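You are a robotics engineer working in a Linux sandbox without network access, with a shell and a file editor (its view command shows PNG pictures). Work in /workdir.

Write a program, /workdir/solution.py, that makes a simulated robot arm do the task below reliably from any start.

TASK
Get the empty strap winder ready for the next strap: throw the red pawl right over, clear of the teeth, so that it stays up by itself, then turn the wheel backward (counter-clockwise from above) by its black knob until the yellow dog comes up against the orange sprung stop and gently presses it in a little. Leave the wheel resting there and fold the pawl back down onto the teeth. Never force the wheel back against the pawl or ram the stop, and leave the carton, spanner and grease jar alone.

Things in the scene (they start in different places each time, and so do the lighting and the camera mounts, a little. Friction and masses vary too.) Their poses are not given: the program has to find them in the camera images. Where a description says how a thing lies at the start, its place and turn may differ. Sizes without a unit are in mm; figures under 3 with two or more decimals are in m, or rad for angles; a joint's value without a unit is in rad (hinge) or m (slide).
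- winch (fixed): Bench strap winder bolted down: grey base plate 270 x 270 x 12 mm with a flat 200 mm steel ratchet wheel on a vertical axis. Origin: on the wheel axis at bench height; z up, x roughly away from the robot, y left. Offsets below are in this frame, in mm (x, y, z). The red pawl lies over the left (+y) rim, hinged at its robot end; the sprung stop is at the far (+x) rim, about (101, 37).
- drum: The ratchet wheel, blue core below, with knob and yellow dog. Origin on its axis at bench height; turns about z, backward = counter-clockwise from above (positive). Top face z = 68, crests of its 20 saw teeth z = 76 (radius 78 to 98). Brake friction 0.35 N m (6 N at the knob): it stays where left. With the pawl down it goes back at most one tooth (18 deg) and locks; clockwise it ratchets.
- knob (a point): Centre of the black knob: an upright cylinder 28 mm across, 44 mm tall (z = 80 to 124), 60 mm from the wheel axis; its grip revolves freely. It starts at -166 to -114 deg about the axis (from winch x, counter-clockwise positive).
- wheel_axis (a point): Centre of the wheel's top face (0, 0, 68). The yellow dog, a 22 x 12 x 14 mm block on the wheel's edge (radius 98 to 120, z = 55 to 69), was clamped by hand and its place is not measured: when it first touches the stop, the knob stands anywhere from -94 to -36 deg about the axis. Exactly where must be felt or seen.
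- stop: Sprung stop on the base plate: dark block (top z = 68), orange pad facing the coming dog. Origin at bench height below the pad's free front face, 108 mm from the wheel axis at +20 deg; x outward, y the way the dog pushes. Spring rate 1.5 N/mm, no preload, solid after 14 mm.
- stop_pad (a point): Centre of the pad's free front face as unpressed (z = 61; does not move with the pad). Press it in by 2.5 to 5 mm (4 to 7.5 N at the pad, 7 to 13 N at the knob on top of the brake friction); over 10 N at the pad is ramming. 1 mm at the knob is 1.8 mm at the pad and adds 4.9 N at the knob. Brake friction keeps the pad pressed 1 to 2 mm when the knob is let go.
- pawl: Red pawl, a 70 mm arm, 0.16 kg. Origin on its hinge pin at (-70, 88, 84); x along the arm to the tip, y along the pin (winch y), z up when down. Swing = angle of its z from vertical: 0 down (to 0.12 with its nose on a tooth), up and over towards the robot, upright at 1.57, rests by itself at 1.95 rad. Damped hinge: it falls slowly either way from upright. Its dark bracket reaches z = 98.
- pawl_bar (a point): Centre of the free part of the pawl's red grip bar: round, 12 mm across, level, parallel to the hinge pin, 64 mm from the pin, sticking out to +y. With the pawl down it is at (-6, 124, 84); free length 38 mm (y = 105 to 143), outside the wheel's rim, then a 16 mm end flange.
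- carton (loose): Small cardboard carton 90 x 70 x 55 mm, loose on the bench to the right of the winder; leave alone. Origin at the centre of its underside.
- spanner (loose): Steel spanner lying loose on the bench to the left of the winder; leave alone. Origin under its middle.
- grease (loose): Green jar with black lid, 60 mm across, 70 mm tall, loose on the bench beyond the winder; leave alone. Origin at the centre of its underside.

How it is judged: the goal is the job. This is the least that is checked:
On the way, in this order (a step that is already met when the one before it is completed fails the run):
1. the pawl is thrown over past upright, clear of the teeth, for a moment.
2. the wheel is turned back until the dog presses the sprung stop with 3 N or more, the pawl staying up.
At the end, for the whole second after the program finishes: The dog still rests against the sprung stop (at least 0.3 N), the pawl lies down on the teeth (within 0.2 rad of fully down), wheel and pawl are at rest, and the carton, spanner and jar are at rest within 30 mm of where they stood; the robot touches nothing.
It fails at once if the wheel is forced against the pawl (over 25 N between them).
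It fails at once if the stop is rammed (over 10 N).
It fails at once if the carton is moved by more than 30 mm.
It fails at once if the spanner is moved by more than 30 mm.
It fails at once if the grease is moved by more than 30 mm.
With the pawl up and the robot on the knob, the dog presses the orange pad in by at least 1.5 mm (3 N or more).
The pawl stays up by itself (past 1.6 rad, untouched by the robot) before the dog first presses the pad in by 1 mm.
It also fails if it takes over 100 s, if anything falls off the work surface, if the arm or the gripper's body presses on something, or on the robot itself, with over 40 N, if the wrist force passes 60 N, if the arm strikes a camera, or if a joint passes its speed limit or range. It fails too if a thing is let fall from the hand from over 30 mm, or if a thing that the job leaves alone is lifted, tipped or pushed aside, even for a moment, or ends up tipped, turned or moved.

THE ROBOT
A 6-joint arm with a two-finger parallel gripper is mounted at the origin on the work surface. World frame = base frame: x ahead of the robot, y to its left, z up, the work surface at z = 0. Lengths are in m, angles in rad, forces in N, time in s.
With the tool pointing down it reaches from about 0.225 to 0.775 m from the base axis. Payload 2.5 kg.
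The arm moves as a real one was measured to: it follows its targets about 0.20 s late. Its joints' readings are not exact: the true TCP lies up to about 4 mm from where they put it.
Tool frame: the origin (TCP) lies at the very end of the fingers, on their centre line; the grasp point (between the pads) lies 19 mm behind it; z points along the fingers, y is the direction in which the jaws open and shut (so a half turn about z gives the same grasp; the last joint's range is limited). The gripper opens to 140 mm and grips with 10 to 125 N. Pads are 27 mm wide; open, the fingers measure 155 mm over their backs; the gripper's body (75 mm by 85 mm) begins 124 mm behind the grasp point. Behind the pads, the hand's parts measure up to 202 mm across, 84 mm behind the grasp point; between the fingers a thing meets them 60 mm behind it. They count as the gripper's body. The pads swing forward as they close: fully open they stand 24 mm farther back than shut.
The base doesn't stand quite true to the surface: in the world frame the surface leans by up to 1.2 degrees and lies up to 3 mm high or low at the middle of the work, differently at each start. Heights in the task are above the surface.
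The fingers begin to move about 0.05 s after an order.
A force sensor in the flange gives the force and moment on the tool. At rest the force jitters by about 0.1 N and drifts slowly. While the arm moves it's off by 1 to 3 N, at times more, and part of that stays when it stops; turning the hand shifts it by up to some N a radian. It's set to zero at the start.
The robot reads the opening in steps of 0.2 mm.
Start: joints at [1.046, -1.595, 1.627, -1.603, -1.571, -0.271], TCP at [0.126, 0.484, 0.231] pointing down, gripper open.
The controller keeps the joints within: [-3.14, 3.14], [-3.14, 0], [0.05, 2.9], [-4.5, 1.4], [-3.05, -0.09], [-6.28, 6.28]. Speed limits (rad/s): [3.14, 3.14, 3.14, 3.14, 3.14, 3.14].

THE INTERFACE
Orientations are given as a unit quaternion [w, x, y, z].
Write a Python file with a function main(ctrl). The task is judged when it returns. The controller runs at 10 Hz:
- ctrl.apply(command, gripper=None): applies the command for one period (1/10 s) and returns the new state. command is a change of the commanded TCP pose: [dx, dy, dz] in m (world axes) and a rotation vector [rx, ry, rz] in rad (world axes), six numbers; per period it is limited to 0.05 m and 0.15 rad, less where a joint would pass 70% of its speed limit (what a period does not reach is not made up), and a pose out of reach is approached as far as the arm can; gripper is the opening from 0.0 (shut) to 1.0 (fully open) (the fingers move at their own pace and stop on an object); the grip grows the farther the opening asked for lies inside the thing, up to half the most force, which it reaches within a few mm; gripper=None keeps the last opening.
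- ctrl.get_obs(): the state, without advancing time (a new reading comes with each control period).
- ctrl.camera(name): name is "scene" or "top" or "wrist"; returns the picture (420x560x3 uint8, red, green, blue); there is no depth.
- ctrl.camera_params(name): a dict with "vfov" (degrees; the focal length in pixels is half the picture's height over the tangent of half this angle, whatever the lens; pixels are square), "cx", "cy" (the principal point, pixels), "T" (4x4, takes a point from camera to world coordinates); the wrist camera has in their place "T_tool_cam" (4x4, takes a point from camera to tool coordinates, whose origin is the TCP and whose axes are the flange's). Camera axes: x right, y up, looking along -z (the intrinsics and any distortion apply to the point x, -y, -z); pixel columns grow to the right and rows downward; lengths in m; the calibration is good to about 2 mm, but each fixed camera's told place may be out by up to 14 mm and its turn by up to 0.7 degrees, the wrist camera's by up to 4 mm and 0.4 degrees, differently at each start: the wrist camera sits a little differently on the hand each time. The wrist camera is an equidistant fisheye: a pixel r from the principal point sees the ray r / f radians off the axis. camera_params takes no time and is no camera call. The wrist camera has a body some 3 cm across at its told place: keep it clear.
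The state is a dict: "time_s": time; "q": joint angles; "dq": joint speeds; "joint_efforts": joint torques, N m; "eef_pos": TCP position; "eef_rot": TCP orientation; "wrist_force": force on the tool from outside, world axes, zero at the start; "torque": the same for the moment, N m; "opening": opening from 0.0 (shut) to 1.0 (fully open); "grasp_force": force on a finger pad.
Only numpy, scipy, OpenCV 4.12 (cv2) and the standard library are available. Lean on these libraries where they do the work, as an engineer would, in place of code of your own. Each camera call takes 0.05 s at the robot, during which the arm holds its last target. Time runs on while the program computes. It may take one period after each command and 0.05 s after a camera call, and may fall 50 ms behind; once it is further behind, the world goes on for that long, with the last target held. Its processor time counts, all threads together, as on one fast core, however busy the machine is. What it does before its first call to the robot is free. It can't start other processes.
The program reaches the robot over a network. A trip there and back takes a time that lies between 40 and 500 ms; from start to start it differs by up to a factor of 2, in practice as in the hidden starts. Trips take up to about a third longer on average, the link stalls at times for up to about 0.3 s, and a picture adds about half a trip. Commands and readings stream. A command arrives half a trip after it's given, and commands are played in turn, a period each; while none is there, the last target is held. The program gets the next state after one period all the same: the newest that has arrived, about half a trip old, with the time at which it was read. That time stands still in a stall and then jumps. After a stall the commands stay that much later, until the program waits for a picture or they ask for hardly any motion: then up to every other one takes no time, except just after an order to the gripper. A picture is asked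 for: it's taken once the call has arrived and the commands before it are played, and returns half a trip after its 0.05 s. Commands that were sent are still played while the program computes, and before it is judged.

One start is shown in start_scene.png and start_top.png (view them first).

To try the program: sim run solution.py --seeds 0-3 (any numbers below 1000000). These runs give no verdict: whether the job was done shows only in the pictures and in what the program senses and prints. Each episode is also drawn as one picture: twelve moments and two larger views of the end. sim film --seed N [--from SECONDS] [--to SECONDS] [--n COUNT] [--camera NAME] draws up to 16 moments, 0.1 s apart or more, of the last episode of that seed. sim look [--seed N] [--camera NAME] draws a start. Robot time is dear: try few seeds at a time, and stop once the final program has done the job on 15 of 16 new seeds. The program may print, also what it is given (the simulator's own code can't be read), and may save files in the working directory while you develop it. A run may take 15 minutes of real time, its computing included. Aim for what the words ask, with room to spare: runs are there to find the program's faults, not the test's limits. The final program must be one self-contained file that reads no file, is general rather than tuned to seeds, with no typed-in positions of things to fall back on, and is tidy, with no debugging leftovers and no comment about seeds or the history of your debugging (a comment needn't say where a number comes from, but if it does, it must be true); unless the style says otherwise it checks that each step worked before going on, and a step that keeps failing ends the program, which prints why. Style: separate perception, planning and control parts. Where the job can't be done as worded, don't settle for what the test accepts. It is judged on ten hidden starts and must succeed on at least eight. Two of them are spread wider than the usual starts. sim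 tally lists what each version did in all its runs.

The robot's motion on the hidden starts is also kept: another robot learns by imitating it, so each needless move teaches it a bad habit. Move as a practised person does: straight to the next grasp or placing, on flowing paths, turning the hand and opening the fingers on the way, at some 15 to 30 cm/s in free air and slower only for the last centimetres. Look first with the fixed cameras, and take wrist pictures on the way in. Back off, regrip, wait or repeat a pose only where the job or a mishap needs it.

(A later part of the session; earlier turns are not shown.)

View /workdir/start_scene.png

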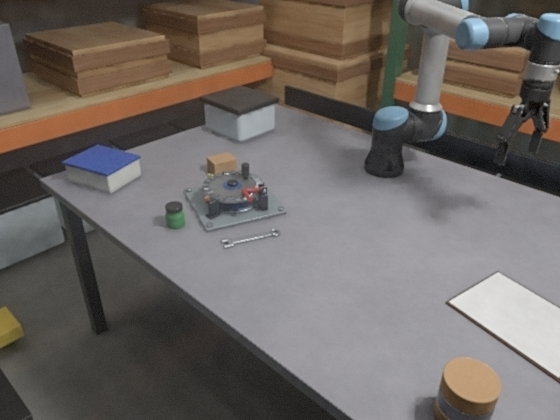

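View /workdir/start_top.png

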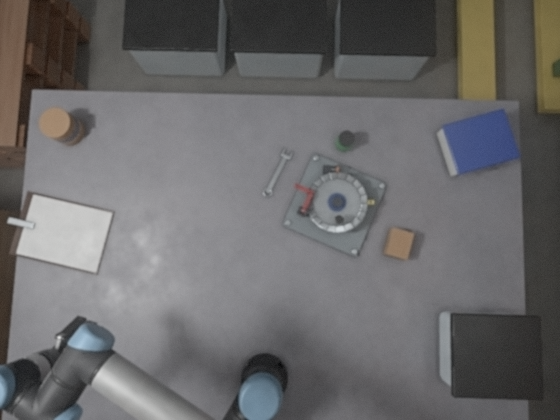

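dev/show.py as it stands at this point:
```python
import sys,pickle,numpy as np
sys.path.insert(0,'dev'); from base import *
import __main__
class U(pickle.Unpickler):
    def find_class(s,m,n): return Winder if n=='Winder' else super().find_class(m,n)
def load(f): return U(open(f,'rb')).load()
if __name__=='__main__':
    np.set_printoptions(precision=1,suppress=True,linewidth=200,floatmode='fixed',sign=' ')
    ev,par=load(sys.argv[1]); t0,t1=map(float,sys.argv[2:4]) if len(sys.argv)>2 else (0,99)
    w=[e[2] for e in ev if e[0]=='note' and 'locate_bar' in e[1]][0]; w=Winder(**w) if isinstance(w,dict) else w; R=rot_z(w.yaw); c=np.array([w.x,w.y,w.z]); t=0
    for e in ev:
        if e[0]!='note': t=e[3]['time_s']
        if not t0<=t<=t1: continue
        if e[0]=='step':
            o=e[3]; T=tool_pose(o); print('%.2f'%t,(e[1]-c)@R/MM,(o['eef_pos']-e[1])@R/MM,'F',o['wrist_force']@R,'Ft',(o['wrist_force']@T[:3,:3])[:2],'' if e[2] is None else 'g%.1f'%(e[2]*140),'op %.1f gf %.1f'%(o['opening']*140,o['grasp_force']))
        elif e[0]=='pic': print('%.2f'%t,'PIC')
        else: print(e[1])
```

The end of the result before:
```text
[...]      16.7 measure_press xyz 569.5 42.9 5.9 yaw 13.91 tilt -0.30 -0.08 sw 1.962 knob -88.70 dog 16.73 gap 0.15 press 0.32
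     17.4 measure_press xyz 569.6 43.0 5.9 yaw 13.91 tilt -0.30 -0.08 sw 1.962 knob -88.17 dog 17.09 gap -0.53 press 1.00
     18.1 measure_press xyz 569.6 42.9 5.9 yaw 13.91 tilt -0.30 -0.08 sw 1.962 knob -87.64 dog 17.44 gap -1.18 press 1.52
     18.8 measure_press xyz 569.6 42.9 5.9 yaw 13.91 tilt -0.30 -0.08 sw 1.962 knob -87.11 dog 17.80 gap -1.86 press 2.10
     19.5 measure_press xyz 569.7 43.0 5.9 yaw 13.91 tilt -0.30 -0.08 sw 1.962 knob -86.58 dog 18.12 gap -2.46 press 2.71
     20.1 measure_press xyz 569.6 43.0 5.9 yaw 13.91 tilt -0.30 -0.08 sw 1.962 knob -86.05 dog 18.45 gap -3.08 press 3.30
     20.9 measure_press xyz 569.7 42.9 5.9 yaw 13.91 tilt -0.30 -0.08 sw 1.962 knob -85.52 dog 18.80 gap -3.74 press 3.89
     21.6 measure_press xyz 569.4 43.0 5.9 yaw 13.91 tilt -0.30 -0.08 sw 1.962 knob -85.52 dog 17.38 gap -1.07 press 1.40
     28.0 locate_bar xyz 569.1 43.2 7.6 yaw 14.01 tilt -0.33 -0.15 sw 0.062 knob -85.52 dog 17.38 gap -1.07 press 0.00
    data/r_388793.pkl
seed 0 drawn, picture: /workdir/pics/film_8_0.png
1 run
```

```bash
cd /workdir; python3 dev/show.py data/r_388793.pkl 2 16
```

```bash
cd /workdir; python3 dev/show.py data/r_388793.pkl 16 29
```

View /workdir/pics/film_8_0.png

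```text
2.04 [-73.9 209.6 215.6] [-46.6  62.4   3.4] F [-2.8  1.1 -0.3] Ft [ 0.7 -2.9]  op 85.0 gf 0.0
2.13 [-56.9 187.5 213.8] [-48.0  64.2   4.3] F [-3.9  1.3  0.3] Ft [ 1.0 -4.0]  op 85.0 gf 0.0
2.23 [-39.8 165.4 211.1] [-47.9  64.2   5.8] F [-4.1  1.6  0.2] Ft [ 1.3 -4.2]  op 85.0 gf 0.0
2.34 [-23.3 143.9 207.1] [-46.0  61.6   8.2] F [-3.7  1.6 -0.1] Ft [ 1.4 -3.8]  op 85.0 gf 0.0
2.44 [-10.1 126.7 201.9] [-42.3  56.8  11.2] F [-4.2  1.7 -0.6] Ft [ 1.6 -4.2]  op 85.0 gf 0.0
2.54 [ -1.0 115.0 195.2] [-34.8  46.9  14.7] F [-5.2  0.9  0.2] Ft [ 0.8 -5.3]  op 85.0 gf 0.0
2.64 [   2.7  110.2  186.2] [-24.0  32.5  19.3] F [-3.9  0.5 -0.0] Ft [ 0.5 -4.0]  op 85.0 gf 0.0
2.74 [   2.8  110.1  172.9] [-12.6  17.3  26.8] F [-3.6  0.8 -0.4] Ft [ 0.7 -3.6]  op 85.0 gf 0.0
2.84 [   2.8  110.1  163.9] [-5.3  7.5 28.0] F [-3.9  0.1  0.5] Ft [ 0.1 -3.9]  op 85.0 gf 0.0
2.94 [   2.8  110.1  160.9] [-2.0  2.9 20.8] F [-3.4  0.8  0.1] Ft [ 0.8 -3.4]  op 85.0 gf 0.0
3.14 PIC
   seen {'hub': 1.0, 'pawl': 0.81}
  3.1 locate_bar xyz 569.5 43.8 -0.9 yaw 14.00 tilt -0.03 -0.04 sw 0.063 knob -123.00 dog -19.00 gap 67.51 press 0.00
3.24 [   2.8  110.1  160.9] [-0.2  0.2  1.8] F [-4.4  0.9  0.1] Ft [ 0.8 -4.4]  op 85.0 gf 0.0
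3.34 [   2.8  110.1  160.9] [-0.1  0.1  0.7] F [-4.5  0.8  0.2] Ft [ 0.8 -4.5]  op 85.0 gf 0.0
3.44 [   2.8  110.1  160.9] [-0.0  0.0  0.3] F [-4.5  1.0  0.2] Ft [ 0.9 -4.5]  op 85.0 gf 0.0
3.63 PIC
   seen {'hub': 1.0, 'pawl': 0.88}
  3.6 locate_bar xyz 569.3 43.3 4.8 yaw 14.06 tilt -0.30 -0.08 sw 0.059 knob -123.00 dog -19.00 gap 67.51 press 0.00
3.73 [   2.2  110.9  158.3] [ 0.6 -0.8  2.6] F [-4.5  1.1  0.1] Ft [ 1.0 -4.5] g40.0 op 85.0 gf 0.0
3.83 [   0.5  113.2  150.7] [ 2.3 -3.0 10.0] F [-4.6  0.8  0.4] Ft [ 0.8 -4.6]  op 73.0 gf 0.0
3.93 [ -2.3 117.0 138.4] [ 4.7 -6.3 20.8] F [-4.7  1.1  0.1] Ft [ 1.0 -4.7]  op 48.2 gf 0.0
4.03 [ -4.7 120.3 124.7] [ 6.2 -8.2 29.6] F [-4.5  1.1  1.1] Ft [ 1.0 -4.5]  op 40.0 gf 0.0
4.13 [ -6.1 122.3 110.7] [ 5.8 -7.6 34.9] F [-4.4 -0.4  0.7] Ft [-0.5 -4.4]  op 40.0 gf 0.0
4.23 [ -6.6 123.0  96.6] [ 4.1 -5.3 37.3] F [-4.5  0.2  0.6] Ft [ 0.2 -4.5]  op 40.0 gf 0.0
4.33 [ -6.6 123.0  86.6] [ 2.5 -2.9 35.5] F [-5.1  1.2  0.1] Ft [ 1.2 -5.1]  op 40.0 gf 0.0
4.43 [ -6.6 123.0  81.2] [ 1.1 -1.2 26.4] F [-4.7  1.3 -0.0] Ft [ 1.3 -4.7]  op 40.0 gf 0.0
4.53 [ -6.6 123.0  76.4] [ 0.5 -0.4 19.4] F [-4.2  1.3 -0.7] Ft [ 1.3 -4.2]  op 40.0 gf 0.0
4.63 [ -6.6 123.0  73.7] [ 0.2 -0.1 13.6] F [-4.3  1.1 -0.2] Ft [ 1.1 -4.3]  op 40.0 gf 0.0
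4.73 [ -6.6 123.0  73.7] [ 0.1 -0.1  7.4] F [-4.3  0.6  0.1] Ft [ 0.6 -4.3]  op 40.0 gf 0.0
4.83 [ -6.6 123.0  73.7] [ 0.0 -0.0  3.6] F [-4.5  0.9 -0.4] Ft [ 0.9 -4.5]  op 40.0 gf 0.0
4.93 [ -6.6 123.0  73.7] [-0.1  0.0  1.2] F [-4.2  1.2 -0.1] Ft [ 1.2 -4.2] g11.0 op 40.0 gf 0.0
5.03 [ -6.6 123.0  73.7] [-0.0  0.0  0.5] F [-4.5  0.9 -0.1] Ft [ 0.9 -4.5] g11.0 op 28.1 gf 0.0
5.13 [ -6.6 123.0  73.7] [ 0.4  0.0  0.4] F [-2.6  0.9  0.1] Ft [ 0.9 -2.6] g11.0 op 11.3 gf 9.8
5.23 [ -6.6 123.0  73.7] [ 0.4  0.0  0.3] F [-2.4  1.0  1.2] Ft [ 1.1 -2.4] g11.0 op 11.3 gf 10.5
5.33 [ -6.6 123.0  73.7] [ 0.3  0.0  0.3] F [-2.6  1.0  1.4] Ft [ 1.0 -2.6] g11.0 op 11.3 gf 10.6
5.43 [ -6.1 123.0  73.7] [-0.2  0.0  0.2] F [-2.5  1.3  1.2] Ft [ 1.3 -2.5]  op 11.3 gf 10.6
5.53 [ -6.1 123.0  73.7] [-0.1  0.0  0.3] F [-3.1  1.0  1.3] Ft [ 1.0 -3.1]  op 11.3 gf 10.6
5.63 [ -6.1 123.0  73.7] [-0.1 -0.0  0.2] F [-5.0  1.1  2.7] Ft [ 1.1 -5.0]  op 11.3 gf 10.7
5.73 [ -6.1 123.0  73.7] [-0.0  0.0  0.2] F [-5.8  0.9  3.5] Ft [ 0.9 -5.8]  op 11.3 gf 10.8
5.83 [ -6.1 123.0  73.7] [-0.0  0.0  0.2] F [-6.3  1.0  3.3] Ft [ 1.0 -6.3]  op 11.3 gf 10.8
5.93 [ -6.6 123.0  73.7] [ 0.5  0.0  0.2] F [-6.3  1.2  3.3] Ft [ 1.3 -6.3]  op 11.3 gf 10.8
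6.03 [ -6.6 123.0  73.7] [ 0.5  0.0  0.2] F [-5.8  1.0  3.2] Ft [ 1.0 -5.8]  op 11.3 gf 10.8
6.12 [ -6.6 123.0  73.7] [ 0.4 -0.0  0.2] F [-4.3  0.9  2.2] Ft [ 0.9 -4.3]  op 11.3 gf 10.7
6.23 [ -6.6 123.0  73.7] [ 0.4 -0.0  0.3] F [-3.2  0.8  1.6] Ft [ 0.8 -3.2]  op 11.3 gf 10.6
6.33 [ -6.6 123.0  73.7] [ 0.3 -0.1  0.2] F [-2.6  0.6  1.1] Ft [ 0.6 -2.6]  op 11.3 gf 10.6
6.43 [ -7.1 123.0  73.7] [ 0.9 -0.0  0.3] F [-2.6  0.6  1.2] Ft [ 0.7 -2.6]  op 11.3 gf 10.6
6.53 [ -7.1 123.0  73.7] [ 0.8 -0.0  0.3] F [-2.0  0.6  1.1] Ft [ 0.6 -2.0]  op 11.3 gf 10.6
6.63 [ -7.1 123.0  73.7] [ 0.8 -0.1  0.3] F [-0.4  1.0  0.2] Ft [ 1.0 -0.3]  op 11.3 gf 10.6
6.73 [ -7.1 123.0  73.7] [ 0.7 -0.0  0.3] F [ 0.8  0.8 -0.2] Ft [ 0.8  0.8]  op 11.3 gf 10.6
6.83 [ -7.1 123.0  73.7] [ 0.7  0.0  0.4] F [ 0.8  1.2 -0.5] Ft [ 1.2  0.8]  op 11.3 gf 10.6
6.93 [ -6.6 123.0  73.7] [ 0.2 -0.0  0.3] F [ 1.2  1.0 -0.5] Ft [ 1.0  1.2]  op 11.3 gf 10.6
7.03 [ -6.6 123.0  73.7] [ 0.3 -0.0  0.4] F [ 0.7  0.7 -0.4] Ft [ 0.6  0.7]  op 11.3 gf 10.6
7.13 [ -6.6 123.0  73.7] [ 0.3 -0.0  0.3] F [-1.1  1.1  0.3] Ft [ 1.1 -1.1]  op 11.3 gf 10.6
7.23 [ -6.6 123.0  73.7] [ 0.3  0.0  0.3] F [-1.8  1.3  1.0] Ft [ 1.3 -1.8]  op 11.3 gf 10.7
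7.33 [ -6.6 123.0  73.7] [ 0.3  0.0  0.3] F [-2.3  1.5  1.0] Ft [ 1.5 -2.3]  op 11.3 gf 10.7
7.43 [ -6.9 123.0  76.7] [ 0.6 -0.0 -2.6] F [-2.3  1.3  1.3] Ft [ 1.3 -2.3]  op 11.3 gf 10.7
7.53 [ -8.1 123.1  84.1] [  1.8   0.0 -10.0] F [-1.3  1.3 -1.2] Ft [ 1.3 -1.3]  op 11.3 gf 10.5
7.63 [-10.3 123.1  91.7] [  3.8  -0.1 -15.9] F [ 0.5  1.0 -2.8] Ft [ 1.0  0.5]  op 11.3 gf 10.4
7.73 [-13.5 123.1  99.0] [  6.4  -0.2 -18.6] F [ 1.8  0.9 -2.2] Ft [ 0.9  1.8]  op 11.3 gf 10.4
7.83 [-17.5 123.2 105.8] [  9.2  -0.2 -18.9] F [ 3.3  0.3 -0.9] Ft [ 0.3  3.3]  op 11.3 gf 10.4
7.93 [-22.3 123.2 112.0] [ 11.9  -0.3 -18.0] F [ 5.3  0.5  0.4] Ft [ 0.5  5.3]  op 11.3 gf 10.4
8.03 [-27.9 123.2 117.7] [ 14.6  -0.4 -16.4] F [ 6.9 -0.5  2.2] Ft [-0.5  6.9]  op 11.3 gf 10.5
8.13 [-34.1 123.3 122.6] [ 17.0  -0.5 -14.4] F [ 8.9 -0.5  5.0] Ft [-0.5  9.0]  op 11.3 gf 10.7
8.23 [-40.8 123.3 126.7] [ 19.3  -0.5 -12.0] F [11.1 -0.2  9.3] Ft [-0.2 11.1]  op 11.3 gf 10.9
8.33 [-48.0 123.3 129.9] [21.4 -0.5 -9.3] F [13.1 -0.9 13.9] Ft [-0.9 13.2]  op 11.3 gf 11.2
8.43 [-55.6 123.3 132.2] [23.2 -0.5 -6.4] F [ 14.1   0.2  19.1] Ft [  0.2  14.3]  op 11.3 gf 11.6
8.53 [-63.4 123.3 133.6] [24.2 -0.5 -3.7] F [ 11.2   1.0  21.0] Ft [  0.9  11.4]  op 11.3 gf 11.7
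8.63 [-71.3 123.3 134.0] [24.5 -0.5 -1.2] F [ 7.2 -0.2 21.8] Ft [-0.2  7.4]  op 11.3 gf 11.9
8.73 [-79.2 123.3 133.4] [24.2 -0.5  1.1] F [  3.7   0.2  22.3] Ft [ 0.2  3.9]  op 11.3 gf 12.0
8.83 [-86.6 123.3 131.9] [23.4 -0.5  3.4] F [-0.8  0.1 20.0] Ft [ 0.1 -0.6]  op 11.3 gf 12.0
8.93 [-89.4 123.2 131.1] [17.8 -0.4  3.9] F [-4.3 -0.2 16.6] Ft [-0.2 -4.2]  op 11.3 gf 11.9
9.03 [-89.4 123.2 131.1] [ 9.9 -0.4  2.7] F [-4.7 -1.5 10.0] Ft [-1.5 -4.6]  op 11.3 gf 11.5
9.13 [-89.4 123.2 131.1] [ 4.5 -0.4  1.4] F [-3.2 -1.8  2.1] Ft [-1.8 -3.2]  op 11.3 gf 11.0
9.23 [-89.4 123.2 131.1] [ 2.0 -0.4  0.7] F [-3.2 -1.5  2.1] Ft [-1.5 -3.2]  op 11.3 gf 11.0
9.32 [-89.4 123.2 131.1] [ 1.0 -0.3  0.5] F [-2.9 -1.4  2.0] Ft [-1.4 -2.9]  op 11.3 gf 11.0
9.43 [-89.4 123.2 131.1] [ 0.5 -0.3  0.3] F [-2.7 -1.7  1.2] Ft [-1.7 -2.7] g40.0 op 11.3 gf 10.9
9.53 [-89.4 123.2 131.1] [ 0.1 -0.1  0.1] F [-4.1  0.8 -0.3] Ft [ 0.8 -4.1] g40.0 op 23.3 gf 0.0
9.63 [-89.4 123.2 131.1] [ 0.0  0.0  0.0] F [-4.2  0.9 -0.0] Ft [ 0.9 -4.2] g40.0 op 39.8 gf 0.0
9.73 [-89.4 123.2 133.9] [ 0.0  0.0 -2.7] F [-4.3  0.9 -0.1] Ft [ 0.9 -4.3] g60.0 op 40.0 gf 0.0
9.83 [-89.4 123.2 142.0] [ -0.1   0.0 -10.7] F [-4.3  0.7  0.0] Ft [ 0.7 -4.3]  op 51.9 gf 0.0
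9.93 [-89.4 123.2 155.5] [ -0.1   0.0 -22.5] F [-4.7  1.1 -0.6] Ft [ 1.1 -4.7]  op 59.9 gf 0.0
10.03 [-89.2 122.7 174.0] [ -0.3   0.6 -35.8] F [-4.2  1.6 -1.5] Ft [ 1.6 -4.2]  op 59.9 gf 0.0
10.13 [-87.5 117.4 188.8] [ -1.9   5.8 -41.0] F [-3.9  1.0 -1.7] Ft [ 1.0 -3.9]  op 59.9 gf 0.0
10.23 [-84.1 106.8 197.6] [ -4.9  15.7 -35.6] F [-5.1  1.9 -0.2] Ft [ 1.9 -5.1]  op 59.9 gf 0.0
10.33 [-78.6  90.0 200.7] [ -9.1  29.4 -24.0] F [-4.4  1.4 -0.2] Ft [ 1.4 -4.4]  op 59.9 gf 0.0
10.43 [-71.4  67.8 200.7] [-13.9  44.4 -12.3] F [-4.5  1.7  0.3] Ft [ 1.8 -4.5]  op 59.9 gf 0.0
10.53 [-63.2  42.5 200.7] [-18.0  57.3  -5.2] F [-4.6  1.6  0.7] Ft [ 1.6 -4.6]  op 59.9 gf 0.0
10.63 [-55.0  17.2 200.7] [-20.4  65.0  -1.9] F [-4.4  0.6  0.4] Ft [ 0.6 -4.4]  op 59.9 gf 0.0
10.73 [-46.9  -7.6 200.7] [-21.2  68.0  -0.5] F [-4.6  0.8 -0.1] Ft [ 0.9 -4.6]  op 59.9 gf 0.0
10.83 [-40.3 -27.9 200.1] [-20.0  64.5   0.5] F [-5.2  0.9 -0.3] Ft [ 1.0 -5.2]  op 59.9 gf 0.0
10.93 [-35.6 -42.5 196.0] [-17.5  56.8   4.8] F [-4.8  0.0 -0.4] Ft [ 0.2 -4.8]  op 59.9 gf 0.0
11.03 [-33.3 -49.5 188.0] [-12.0  39.7  12.2] F [-4.7 -0.0  0.5] Ft [ 0.2 -4.7]  op 59.9 gf 0.0
11.13 [-33.0 -50.3 176.5] [-6.7 22.4 21.3] F [-5.0 -0.2  0.7] Ft [ 0.1 -5.0]  op 59.9 gf 0.0
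11.23 [-33.0 -50.3 168.4] [-2.9 10.2 23.9] F [-4.7  0.7  0.6] Ft [ 1.0 -4.7]  op 59.9 gf 0.0
11.33 [-33.0 -50.3 165.7] [-1.1  4.1 18.2] F [-5.3  0.5  0.0] Ft [ 0.7 -5.3]  op 59.9 gf 0.0
11.53 PIC
   seen {'hub': 1.0, 'pawl': 0.4, 'pad': 1.0, 'knob': 0.95}
 11.5 locate_knob xyz 569.9 42.2 -0.2 yaw 13.86 tilt -0.30 -0.08 sw 1.955 knob -124.62 dog -19.00 gap 67.51 press 0.00
11.62 [-33.0 -50.3 165.7] [-0.1  0.3  1.8] F [-5.1  0.9  0.4] Ft [ 1.2 -5.1]  op 59.9 gf 0.0
11.72 [-33.0 -50.3 165.7] [-0.1  0.1  0.6] F [-4.8  0.8  0.4] Ft [ 1.0 -4.8]  op 59.9 gf 0.0
11.82 [-33.0 -50.3 165.7] [-0.0  0.1  0.3] F [-4.7  0.7 -0.0] Ft [ 0.9 -4.7]  op 59.9 gf 0.0
12.02 PIC
   seen {'hub': 1.0, 'pawl': 0.44, 'pad': 1.0, 'knob': 0.95}
 12.0 locate_knob xyz 569.6 43.0 5.0 yaw 13.79 tilt -0.30 -0.08 sw 1.962 knob -124.60 dog -19.00 gap 67.51 press 0.00
12.12 [-33.2 -50.2 163.2] [ 0.1 -0.0  2.5] F [-4.5  0.8  0.1] Ft [ 1.1 -4.5]  op 59.9 gf 0.0
12.22 [-33.6 -50.0 155.8] [ 0.5 -0.3  9.7] F [-4.8  1.0  0.4] Ft [ 1.2 -4.8]  op 59.9 gf 0.0
12.32 [-34.1 -49.7 143.6] [ 1.0 -0.6 20.3] F [-4.7  1.1  0.5] Ft [ 1.3 -4.6]  op 59.9 gf 0.0
12.42 [-34.3 -49.6 130.0] [ 1.1 -0.6 29.3] F [-5.3  1.4  0.6] Ft [ 1.6 -5.3]  op 59.9 gf 0.0
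12.52 [-34.4 -49.5 116.9] [ 0.9 -0.5 33.8] F [-4.8  1.4  0.3] Ft [ 1.6 -4.7]  op 59.9 gf 0.0
12.61 [-34.4 -49.5 108.0] [ 0.6 -0.3 32.2] F [-5.0  1.4  0.5] Ft [ 1.7 -4.9]  op 59.9 gf 0.0
12.72 [-34.4 -49.5 103.1] [ 0.3 -0.2 23.9] F [-5.2  0.8 -0.4] Ft [ 1.0 -5.2]  op 59.9 gf 0.0
12.82 [-34.4 -49.5  98.6] [ 0.1 -0.1 17.8] F [-5.2  0.7 -0.5] Ft [ 1.0 -5.1]  op 59.9 gf 0.0
12.92 [-34.4 -49.5  96.2] [ 0.0 -0.0 12.6] F [-5.1  0.5 -0.2] Ft [ 0.8 -5.1]  op 59.9 gf 0.0
13.01 [-34.4 -49.5  96.2] [ 0.0  0.0  7.3] F [-4.6  0.4  0.1] Ft [ 0.6 -4.6]  op 59.9 gf 0.0
13.12 [-34.4 -49.5  96.2] [-0.0  0.0  3.1] F [-5.0  1.1  0.0] Ft [ 1.3 -4.9]  op 59.9 gf 0.0
13.22 [-34.4 -49.5  96.2] [-0.1  0.1  1.1] F [-5.0  0.8  0.2] Ft [ 1.0 -5.0] g27.0 op 59.9 gf 0.0
13.32 [-34.4 -49.5  96.2] [-0.0  0.0  0.4] F [-5.0  0.4  0.0] Ft [ 0.7 -4.9] g27.0 op 48.0 gf 0.0
13.42 [-34.4 -49.5  96.2] [ 0.1  0.0  0.2] F [-4.5  1.4  3.0] Ft [ 1.6 -4.4] g27.0 op 27.7 gf 7.9
13.52 [-34.4 -49.5  96.2] [ 0.1  0.0  0.2] F [-5.7  1.6  2.8] Ft [ 1.9 -5.7] g27.0 op 27.5 gf 11.6
13.62 [-34.4 -49.5  96.2] [ 0.1  0.0  0.2] F [-5.9  1.6  2.9] Ft [ 1.9 -5.8] g27.0 op 27.5 gf 11.6
13.72 [-32.1 -51.1  96.2] [-2.2  1.6  0.2] F [-6.1  1.6  3.0] Ft [ 1.9 -6.0]  op 27.5 gf 11.6
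13.82 [-26.3 -54.3  96.2] [-7.9  4.7  0.2] F [-8.5  2.9  4.9] Ft [ 3.3 -8.4]  op 27.5 gf 11.8
13.92 [-20.1 -56.9  96.2] [-13.2   6.7   0.2] F [-14.6   5.2   8.3] Ft [  5.9 -14.3]  op 27.5 gf 12.4
14.01 [-13.6 -58.7  96.2] [-16.5   6.7   0.1] F [-12.6   3.6   5.8] Ft [  4.2 -12.5]  op 27.5 gf 12.1
14.12 [ -7.1 -59.9  96.2] [-17.6   5.2   0.1] F [-12.2   2.7   5.5] Ft [  3.3 -12.0]  op 27.5 gf 12.1
14.22 [ -4.3 -60.1  96.2] [-14.4   3.2   0.1] F [-12.0   2.3   4.9] Ft [  2.9 -11.8]  op 27.5 gf 12.1
14.41 PIC
   seen {'hub': 1.0, 'pad': 0.86, 'dog': 0.68}
 14.4 locate_dog xyz 574.2 43.3 5.8 yaw 13.88 tilt -0.30 -0.08 sw 1.962 knob -93.78 dog 3.57 gap 24.97 press 0.00
14.51 [ -4.3 -60.1  96.2] [-1.7  0.6  0.2] F [-9.6  4.3  6.6] Ft [ 4.8 -9.3]  op 27.5 gf 12.0
14.61 [ -4.3 -60.1  96.2] [-0.8  0.4  0.2] F [-10.5   4.3   6.7] Ft [  4.8 -10.2]  op 27.5 gf 12.1
14.71 [ -4.3 -60.1  96.2] [-0.5  0.4  0.2] F [-10.6   4.6   6.6] Ft [  5.1 -10.4]  op 27.5 gf 12.1
14.90 PIC
   seen {'hub': 1.0, 'pad': 0.86, 'dog': 0.72}
 14.9 locate_dog xyz 569.6 42.9 5.9 yaw 13.91 tilt -0.30 -0.08 sw 1.962 knob -93.78 dog 11.73 gap 9.58 press 0.00
15.00 [ -3.4 -60.2  96.2] [-1.2  0.5  0.2] F [-10.9   4.6   6.5] Ft [  5.2 -10.7]  op 27.5 gf 12.1
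15.10 [ -2.4 -60.2  96.2] [-2.1  0.5  0.2] F [-11.1   4.9   6.9] Ft [  5.4 -10.9]  op 27.5 gf 12.1
15.20 [ -1.4 -60.2  96.2] [-2.6  0.5  0.3] F [-11.5   4.5   6.9] Ft [  5.1 -11.3]  op 27.5 gf 12.2
15.30 [ -0.4 -60.3  96.2] [-2.9  0.5  0.3] F [-11.1   4.5   6.8] Ft [  5.1 -10.9]  op 27.5 gf 12.1
15.40 [  0.5 -60.3  96.2] [-2.9  0.4  0.2] F [-11.3   4.6   6.9] Ft [  5.2 -11.0]  op 27.5 gf 12.1
15.50 [  0.5 -60.3  96.2] [-1.9  0.4  0.3] F [-11.2   4.4   6.9] Ft [  5.0 -10.9]  op 27.5 gf 12.1
15.60 [  0.5 -60.3  96.2] [-1.0  0.4  0.3] F [-10.8   4.1   7.0] Ft [  4.7 -10.6]  op 27.5 gf 12.1
15.70 [  0.5 -60.3  96.2] [-0.5  0.4  0.3] F [-10.8   4.7   7.1] Ft [  5.3 -10.5]  op 27.5 gf 12.1
15.80 [  0.5 -60.3  96.2] [-0.4  0.3  0.2] F [-10.9   4.8   6.9] Ft [  5.4 -10.6]  op 27.5 gf 12.1
15.98 PIC
   seen {'hub': 1.0, 'pad': 0.97, 'dog': 0.72}
 16.0 measure_press xyz 569.6 42.9 5.9 yaw 13.91 tilt -0.30 -0.08 sw 1.962 knob -89.23 dog 16.29 gap 0.99 press 0.16
```

```text
16.09 [  1.0 -60.2  96.2] [-0.8  0.4  0.2] F [-11.0   4.8   7.2] Ft [  5.3 -10.7]  op 27.5 gf 12.2
16.19 [  1.0 -60.2  96.2] [-0.8  0.4  0.3] F [-10.9   4.8   7.1] Ft [  5.4 -10.7]  op 27.5 gf 12.2
16.28 [  1.0 -60.2  96.2] [-0.6  0.4  0.3] F [-11.1   5.0   6.8] Ft [  5.5 -10.9]  op 27.5 gf 12.2
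16.39 [  1.0 -60.2  96.2] [-0.4  0.4  0.2] F [-11.6   4.9   7.6] Ft [  5.5 -11.4]  op 27.5 gf 12.2
16.49 [  1.0 -60.2  96.2] [-0.4  0.4  0.2] F [-11.7   4.8   7.5] Ft [  5.3 -11.5]  op 27.5 gf 12.2
16.68 PIC
   seen {'hub': 1.0, 'pad': 1.0, 'dog': 0.72}
 16.7 measure_press xyz 569.5 42.9 5.9 yaw 13.91 tilt -0.30 -0.08 sw 1.962 knob -88.70 dog 16.73 gap 0.15 press 0.32
16.78 [  1.6 -60.2  96.2] [-0.9  0.3  0.3] F [-11.9   4.8   7.6] Ft [  5.4 -11.7]  op 27.5 gf 12.2
16.88 [  1.6 -60.2  96.2] [-0.9  0.4  0.3] F [-12.0   5.1   7.6] Ft [  5.7 -11.7]  op 27.5 gf 12.3
16.98 [  1.6 -60.2  96.2] [-0.7  0.4  0.2] F [-12.6   4.9   7.9] Ft [  5.5 -12.3]  op 27.5 gf 12.3
17.08 [  1.6 -60.2  96.2] [-0.6  0.4  0.2] F [-12.9   4.9   8.5] Ft [  5.6 -12.7]  op 27.5 gf 12.4
17.18 [  1.6 -60.2  96.2] [-0.5  0.4  0.3] F [-13.1   5.0   8.4] Ft [  5.7 -12.9]  op 27.5 gf 12.4
17.38 PIC
   seen {'hub': 1.0, 'pad': 1.0, 'dog': 0.72}
 17.4 measure_press xyz 569.6 43.0 5.9 yaw 13.91 tilt -0.30 -0.08 sw 1.962 knob -88.17 dog 17.09 gap -0.53 press 1.00
17.48 [  2.1 -60.2  96.2] [-1.0  0.3  0.3] F [-13.4   5.0   8.2] Ft [  5.7 -13.1]  op 27.5 gf 12.4
17.58 [  2.1 -60.2  96.2] [-1.0  0.3  0.2] F [-13.8   5.0   8.7] Ft [  5.7 -13.5]  op 27.5 gf 12.4
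17.68 [  2.1 -60.2  96.2] [-0.8  0.4  0.2] F [-14.3   5.2   8.8] Ft [  5.9 -14.1]  op 27.5 gf 12.5
17.78 [  2.1 -60.2  96.2] [-0.7  0.4  0.2] F [-14.6   5.1   9.1] Ft [  5.8 -14.4]  op 27.5 gf 12.5
17.88 [  2.1 -60.2  96.2] [-0.6  0.4  0.2] F [-14.9   5.2   9.2] Ft [  6.0 -14.7]  op 27.5 gf 12.6
18.07 PIC
   seen {'hub': 1.0, 'pad': 1.0, 'dog': 0.72}
 18.1 measure_press xyz 569.6 42.9 5.9 yaw 13.91 tilt -0.30 -0.08 sw 1.962 knob -87.64 dog 17.44 gap -1.18 press 1.52
18.18 [  2.7 -60.2  96.2] [-1.1  0.3  0.2] F [-14.7   5.2   9.2] Ft [  5.9 -14.4]  op 27.5 gf 12.6
18.27 [  2.7 -60.2  96.2] [-1.1  0.3  0.2] F [-15.3   5.2   9.3] Ft [  6.0 -15.1]  op 27.5 gf 12.6
18.37 [  2.7 -60.2  96.2] [-1.0  0.4  0.2] F [-15.7   5.0   9.8] Ft [  5.8 -15.5]  op 27.5 gf 12.7
18.48 [  2.7 -60.2  96.2] [-0.8  0.3  0.3] F [-16.0   5.0  10.2] Ft [  5.8 -15.8]  op 27.5 gf 12.8
18.57 [  2.7 -60.2  96.2] [-0.8  0.3  0.2] F [-16.3   5.1  10.5] Ft [  5.9 -16.1]  op 27.5 gf 12.8
18.77 PIC
   seen {'hub': 1.0, 'pad': 1.0, 'dog': 0.72}
 18.8 measure_press xyz 569.6 42.9 5.9 yaw 13.91 tilt -0.30 -0.08 sw 1.962 knob -87.11 dog 17.80 gap -1.86 press 2.10
18.87 [  3.2 -60.2  96.2] [-1.3  0.3  0.3] F [-16.3   5.1  10.4] Ft [  5.9 -16.0]  op 27.5 gf 12.8
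18.97 [  3.2 -60.2  96.2] [-1.2  0.3  0.3] F [-16.9   5.4  10.4] Ft [  6.2 -16.7]  op 27.5 gf 12.8
19.07 [  3.2 -60.2  96.2] [-1.1  0.3  0.3] F [-17.2   5.1  10.6] Ft [  6.0 -16.9]  op 27.5 gf 12.9
19.17 [  3.2 -60.2  96.2] [-1.0  0.3  0.3] F [-17.3   5.3  11.0] Ft [  6.1 -17.0]  op 27.5 gf 13.0
19.27 [  3.2 -60.2  96.2] [-0.9  0.3  0.2] F [-17.8   5.2  11.1] Ft [  6.1 -17.5]  op 27.5 gf 13.0
19.46 PIC
   seen {'hub': 1.0, 'pad': 1.0, 'dog': 0.72}
 19.5 measure_press xyz 569.7 43.0 5.9 yaw 13.91 tilt -0.30 -0.08 sw 1.962 knob -86.58 dog 18.12 gap -2.46 press 2.71
19.55 [  3.8 -60.1  96.2] [-1.4  0.3  0.3] F [-18.0   5.1  10.9] Ft [  6.0 -17.7]  op 27.5 gf 13.0
19.66 [  3.8 -60.1  96.2] [-1.4  0.3  0.3] F [-18.3   5.5  11.3] Ft [  6.4 -18.0]  op 27.5 gf 13.1
19.76 [  3.8 -60.1  96.2] [-1.2  0.3  0.2] F [-18.6   5.3  11.4] Ft [  6.2 -18.3]  op 27.5 gf 13.1
19.86 [  3.8 -60.1  96.2] [-1.1  0.3  0.2] F [-19.0   5.2  12.2] Ft [  6.2 -18.8]  op 27.5 gf 13.2
19.96 [  3.8 -60.1  96.2] [-1.0  0.3  0.2] F [-19.3   5.3  12.2] Ft [  6.3 -19.0]  op 27.5 gf 13.3
20.15 PIC
   seen {'hub': 1.0, 'pad': 1.0, 'dog': 0.72}
 20.1 measure_press xyz 569.6 43.0 5.9 yaw 13.91 tilt -0.30 -0.08 sw 1.962 knob -86.05 dog 18.45 gap -3.08 press 3.30
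20.25 [  4.3 -60.1  96.2] [-1.6  0.2  0.2] F [-19.4   5.4  12.1] Ft [  6.4 -19.1]  op 27.5 gf 13.3
20.35 [  4.3 -60.1  96.2] [-1.5  0.3  0.2] F [-19.7   5.3  12.3] Ft [  6.3 -19.4]  op 27.5 gf 13.3
20.45 [  4.3 -60.1  96.2] [-1.3  0.3  0.2] F [-20.1   5.3  12.5] Ft [  6.3 -19.8]  op 27.5 gf 13.4
20.55 [  4.3 -60.1  96.2] [-1.3  0.3  0.2] F [-20.6   5.2  12.7] Ft [  6.3 -20.4]  op 27.5 gf 13.5
20.65 [  4.3 -60.1  96.2] [-1.2  0.3  0.2] F [-20.6   5.4  13.0] Ft [  6.4 -20.4]  op 27.5 gf 13.5
20.85 PIC
   seen {'hub': 1.0, 'pad': 1.0, 'dog': 0.72}
 20.9 measure_press xyz 569.7 42.9 5.9 yaw 13.91 tilt -0.30 -0.08 sw 1.962 knob -85.52 dog 18.80 gap -3.74 press 3.89
20.95 [  4.3 -60.1  96.2] [-1.2  0.3  0.2] F [-20.7   5.4  13.0] Ft [  6.5 -20.4] g50.0 op 27.5 gf 13.5
21.05 [  4.3 -60.1  96.2] [-0.2  0.1  0.2] F [-5.1  0.8  0.1] Ft [ 1.1 -5.1] g50.0 op 39.4 gf 0.0
21.15 [  4.3 -60.1  96.2] [ 0.0  0.0  0.1] F [-4.9  1.0 -0.1] Ft [ 1.2 -4.9] g50.0 op 49.9 gf 0.0
21.24 [  4.3 -60.1  96.2] [ 0.0  0.0  0.0] F [-5.2  0.8  0.0] Ft [ 1.1 -5.1] g50.0 op 49.9 gf 0.0
21.34 [  4.3 -60.1  96.2] [-0.0  0.0 -0.0] F [-5.1  0.8  0.0] Ft [ 1.0 -5.1] g50.0 op 49.9 gf 0.0
21.55 PIC
   seen {'hub': 1.0, 'pad': 0.97, 'dog': 0.72}
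 21.6 measure_press xyz 569.4 43.0 5.9 yaw 13.91 tilt -0.30 -0.08 sw 1.962 knob -85.52 dog 17.38 gap -1.07 press 1.40
21.65 [  4.3 -60.1  99.0] [-0.0  0.0 -2.8] F [-5.0  1.1  0.1] Ft [ 1.4 -4.9] g44.0 op 49.9 gf 0.0
21.75 [  4.3 -60.1 107.2] [ -0.1   0.1 -10.8] F [-5.0  1.5 -0.3] Ft [ 1.7 -4.9]  op 44.2 gf 0.0
21.85 [  4.3 -60.1 121.0] [ -0.1   0.1 -22.9] F [-4.6  0.8 -0.1] Ft [ 1.0 -4.5]  op 44.0 gf 0.0
21.95 [  4.3 -60.1 140.3] [ -0.1   0.1 -36.9] F [-5.0  1.1 -0.9] Ft [ 1.4 -4.9]  op 44.0 gf 0.0
22.05 [  4.3 -60.1 163.6] [ -0.1   0.0 -50.3] F [-5.2  0.9 -0.7] Ft [ 1.2 -5.1]  op 44.0 gf 0.0
22.15 [  3.3 -58.1 182.3] [  1.2  -2.0 -54.1] F [-5.0  1.1 -1.3] Ft [ 1.4 -4.9]  op 44.0 gf 0.0
22.25 [ -0.6 -50.8 194.6] [  5.3  -9.3 -47.2] F [-5.5  0.6 -0.1] Ft [ 0.9 -5.5]  op 44.0 gf 0.0
22.35 [ -7.5 -38.0 200.9] [ 11.6 -20.9 -34.3] F [-4.7  1.2  0.2] Ft [ 1.4 -4.6]  op 44.0 gf 0.0
22.45 [-17.3 -19.6 201.8] [ 18.9 -34.7 -19.5] F [-4.4  0.5  0.7] Ft [ 0.7 -4.4]  op 44.0 gf 0.0
22.54 [-29.6   3.2 201.8] [ 26.8 -49.3  -9.6] F [-4.4  0.0  0.3] Ft [ 0.2 -4.4]  op 44.0 gf 0.0
22.65 [-42.2  26.9 201.8] [ 31.2 -57.6  -3.5] F [-4.9 -0.0  0.7] Ft [ 0.2 -4.9]  op 44.0 gf 0.0
22.75 [-54.9  50.5 201.8] [ 33.9 -62.2  -1.1] F [-4.5  0.7  0.6] Ft [ 0.8 -4.4]  op 44.0 gf 0.0
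22.85 [-67.5  74.1 201.8] [ 35.0 -63.9  -0.1] F [-3.7  0.7 -0.4] Ft [ 0.8 -3.7]  op 44.0 gf 0.0
22.95 [-78.4  94.4 201.7] [ 33.7 -61.1   0.3] F [-5.0  1.3  0.0] Ft [ 1.4 -5.0]  op 44.0 gf 0.0
23.05 [-86.4 109.4 197.9] [ 29.5 -53.0   4.2] F [-5.5  0.9  1.0] Ft [ 0.9 -5.5]  op 44.0 gf 0.0
23.15 [-91.5 118.8 188.1] [ 23.0 -41.0  13.8] F [-4.7  1.8  0.3] Ft [ 1.8 -4.7]  op 44.0 gf 0.0
23.25 [-93.7 123.0 172.0] [ 15.6 -27.4  27.5] F [-4.8  1.3  0.8] Ft [ 1.3 -4.8]  op 44.0 gf 0.0
23.35 [-93.8 123.2 155.3] [  8.5 -14.5  37.8] F [-4.5  1.7  0.9] Ft [ 1.7 -4.5]  op 44.0 gf 0.0
23.45 [-93.8 123.2 144.1] [ 4.0 -6.4 37.6] F [-5.1  1.7  0.8] Ft [ 1.7 -5.2]  op 44.0 gf 0.0
23.55 [-93.8 123.2 138.0] [ 1.8 -2.5 29.4] F [-4.1  1.3  0.0] Ft [ 1.3 -4.1]  op 44.0 gf 0.0
23.65 [-93.8 123.2 133.2] [ 0.7 -0.9 21.2] F [-5.0  0.8 -0.4] Ft [ 0.8 -5.0]  op 44.0 gf 0.0
23.75 [-93.8 123.2 130.5] [ 0.3 -0.3 14.5] F [-4.8  1.5 -0.2] Ft [ 1.4 -4.8]  op 44.0 gf 0.0
23.85 [-93.8 123.2 130.5] [ 0.1 -0.1  7.8] F [-4.1  1.1 -0.1] Ft [ 1.1 -4.1]  op 44.0 gf 0.0
23.95 [-93.8 123.2 130.5] [-0.0 -0.0  3.4] F [-4.0  0.9 -0.3] Ft [ 0.9 -4.0]  op 44.0 gf 0.0
24.05 [-93.8 123.2 130.5] [-0.0  0.0  1.3] F [-4.3  1.1 -0.4] Ft [ 1.1 -4.3] g11.0 op 44.0 gf 0.0
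24.15 [-93.8 123.2 130.5] [-0.0  0.0  0.5] F [-4.2  0.8  0.2] Ft [ 0.8 -4.2] g11.0 op 32.0 gf 0.0
24.25 [-93.8 123.2 130.5] [-0.0  0.0  0.2] F [-6.7  1.4  4.0] Ft [ 1.4 -6.7] g11.0 op 11.5 gf 6.9
24.35 [-93.8 123.2 130.5] [-0.0  0.0  0.2] F [-6.1  1.1  3.7] Ft [ 1.1 -6.1] g11.0 op 11.3 gf 10.6
24.45 [-93.8 123.2 130.5] [-0.0  0.0  0.2] F [-6.3  1.0  4.0] Ft [ 1.0 -6.3] g11.0 op 11.3 gf 10.6
24.54 [-91.2 123.2 131.5] [-2.7  0.0 -0.8] F [-6.4  1.1  4.2] Ft [ 1.1 -6.4]  op 11.3 gf 10.6
24.65 [-84.1 123.2 133.6] [-9.6  0.0 -2.8] F [-7.4  1.2  4.6] Ft [ 1.1 -7.4]  op 11.3 gf 10.6
24.75 [-76.4 123.2 134.8] [-15.9   0.1  -3.5] F [-9.4  1.0  4.0] Ft [ 1.0 -9.4]  op 11.3 gf 10.6
24.85 [-68.6 123.2 135.1] [-19.4   0.0  -2.6] F [-8.3  0.6  2.2] Ft [ 0.6 -8.3]  op 11.3 gf 10.6
24.95 [-60.8 123.2 134.4] [-20.8   0.0  -0.6] F [-7.7  0.7  2.7] Ft [ 0.7 -7.7]  op 11.3 gf 10.6
25.05 [-53.2 123.1 132.8] [-21.2   0.0   1.8] F [-7.1  0.7  2.3] Ft [ 0.6 -7.1]  op 11.3 gf 10.6
25.15 [-45.9 123.1 130.3] [-21.0   0.0   4.2] F [-7.0  0.4  2.0] Ft [ 0.4 -7.0]  op 11.3 gf 10.6
25.25 [-38.9 123.1 126.9] [-20.4   0.0   6.7] F [-6.2 -0.3  2.1] Ft [-0.3 -6.2]  op 11.3 gf 10.6
25.35 [-32.3 123.1 122.7] [-19.5   0.0   9.1] F [-6.9  0.8  1.7] Ft [ 0.8 -6.9]  op 11.3 gf 10.6
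25.45 [-26.3 123.0 117.7] [-18.2   0.1  11.4] F [-6.1  1.0  1.4] Ft [ 1.0 -6.1]  op 11.3 gf 10.6
25.55 [-21.0 123.0 112.1] [-16.7   0.1  13.5] F [-5.8  0.6  1.3] Ft [ 0.6 -5.8]  op 11.3 gf 10.6
25.65 [-16.4 122.9 105.8] [-15.0   0.2  15.4] F [-5.7  1.3  1.3] Ft [ 1.3 -5.7]  op 11.3 gf 10.6
25.75 [-12.6 122.9  99.0] [-13.0   0.2  17.1] F [-5.9  1.7  2.0] Ft [ 1.7 -5.9]  op 11.3 gf 10.7
25.84 [ -9.6 122.9  91.8] [-11.2   0.2  19.0] F [-5.6  1.7  1.4] Ft [ 1.7 -5.6]  op 11.3 gf 10.7
25.95 [ -7.6 122.8  84.7] [-8.4  0.3 19.3] F [-5.1  2.0  1.7] Ft [ 2.0 -5.1]  op 11.3 gf 10.7
26.05 [ -7.1 122.8  81.9] [-5.4  0.3 15.3] F [-5.6  2.2  1.4] Ft [ 2.2 -5.6]  op 11.3 gf 10.8
26.15 [ -7.1 122.8  81.9] [-2.8  0.3  8.6] F [-5.2  2.2  0.6] Ft [ 2.2 -5.2]  op 11.3 gf 10.9
26.25 [ -7.1 122.8  81.9] [-1.3  0.3  3.7] F [-5.6  2.8  0.8] Ft [ 2.8 -5.6]  op 11.3 gf 11.0
26.35 [ -7.1 122.8  81.9] [-0.7  0.3  1.3] F [-6.1  2.7  0.4] Ft [ 2.7 -6.1]  op 11.3 gf 11.0
26.45 [ -7.1 122.8  81.9] [-0.5  0.4  0.4] F [-6.7  2.8  0.4] Ft [ 2.7 -6.7]  op 11.3 gf 11.0
26.55 [ -7.1 122.8  81.9] [-0.4  0.4  0.1] F [-6.9  2.6  0.2] Ft [ 2.6 -6.9] g40.0 op 11.3 gf 11.0
26.64 [ -7.1 122.8  81.9] [-0.1  0.1  0.0] F [-4.6  0.7  0.0] Ft [ 0.7 -4.6] g40.0 op 21.3 gf 0.0
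26.75 [ -7.1 122.8  81.9] [ 0.0  0.1  0.1] F [-4.7  0.8  0.0] Ft [ 0.8 -4.7] g40.0 op 39.8 gf 0.0
26.85 [ -7.1 122.8  84.6] [ 0.0  0.0 -2.6] F [-4.9  1.0  0.1] Ft [ 1.0 -4.9]  op 40.0 gf 0.0
26.92 [ -7.1 122.8  92.5] [ -0.0   0.0 -10.6] F [-4.7  0.8 -0.2] Ft [ 0.8 -4.7]  op 40.0 gf 0.0
26.92 [ -7.1 122.8 105.8] [ -0.0   0.0 -23.8] F [-4.7  0.8 -0.2] Ft [ 0.8 -4.7]  op 40.0 gf 0.0
27.15 [ -7.1 122.8 124.4] [  0.0   0.0 -36.4] F [-4.3  0.6  0.2] Ft [ 0.6 -4.3]  op 40.0 gf 0.0
27.25 [ -7.1 122.8 142.9] [  0.1   0.0 -52.1] F [-4.2  0.7 -0.9] Ft [ 0.7 -4.2]  op 40.0 gf 0.0
27.35 [ -7.1 122.8 156.2] [ -0.2   0.0 -60.4] F [-4.4  1.0 -1.5] Ft [ 1.0 -4.4]  op 40.0 gf 0.0
27.44 [ -7.1 122.8 164.1] [ -0.1  -0.0 -58.3] F [-4.7  0.9 -0.8] Ft [ 0.9 -4.7]  op 40.0 gf 0.0
27.55 [ -7.1 122.8 166.8] [  0.3  -0.0 -44.3] F [-4.3  1.3 -0.9] Ft [ 1.3 -4.3]  op 40.0 gf 0.0
27.64 [ -7.1 122.8 166.8] [  0.5  -0.1 -29.7] F [-4.7  1.1  0.4] Ft [ 1.1 -4.7]  op 40.0 gf 0.0
27.75 [ -7.1 122.8 166.8] [  0.5  -0.1 -15.5] F [-4.7  0.8  0.8] Ft [ 0.8 -4.7]  op 40.0 gf 0.0
27.98 PIC
   seen {'hub': 1.0, 'pawl': 0.73}
 28.0 locate_bar xyz 569.1 43.2 7.6 yaw 14.01 tilt -0.33 -0.15 sw 0.062 knob -85.52 dog 17.38 gap -1.07 press 0.00
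```

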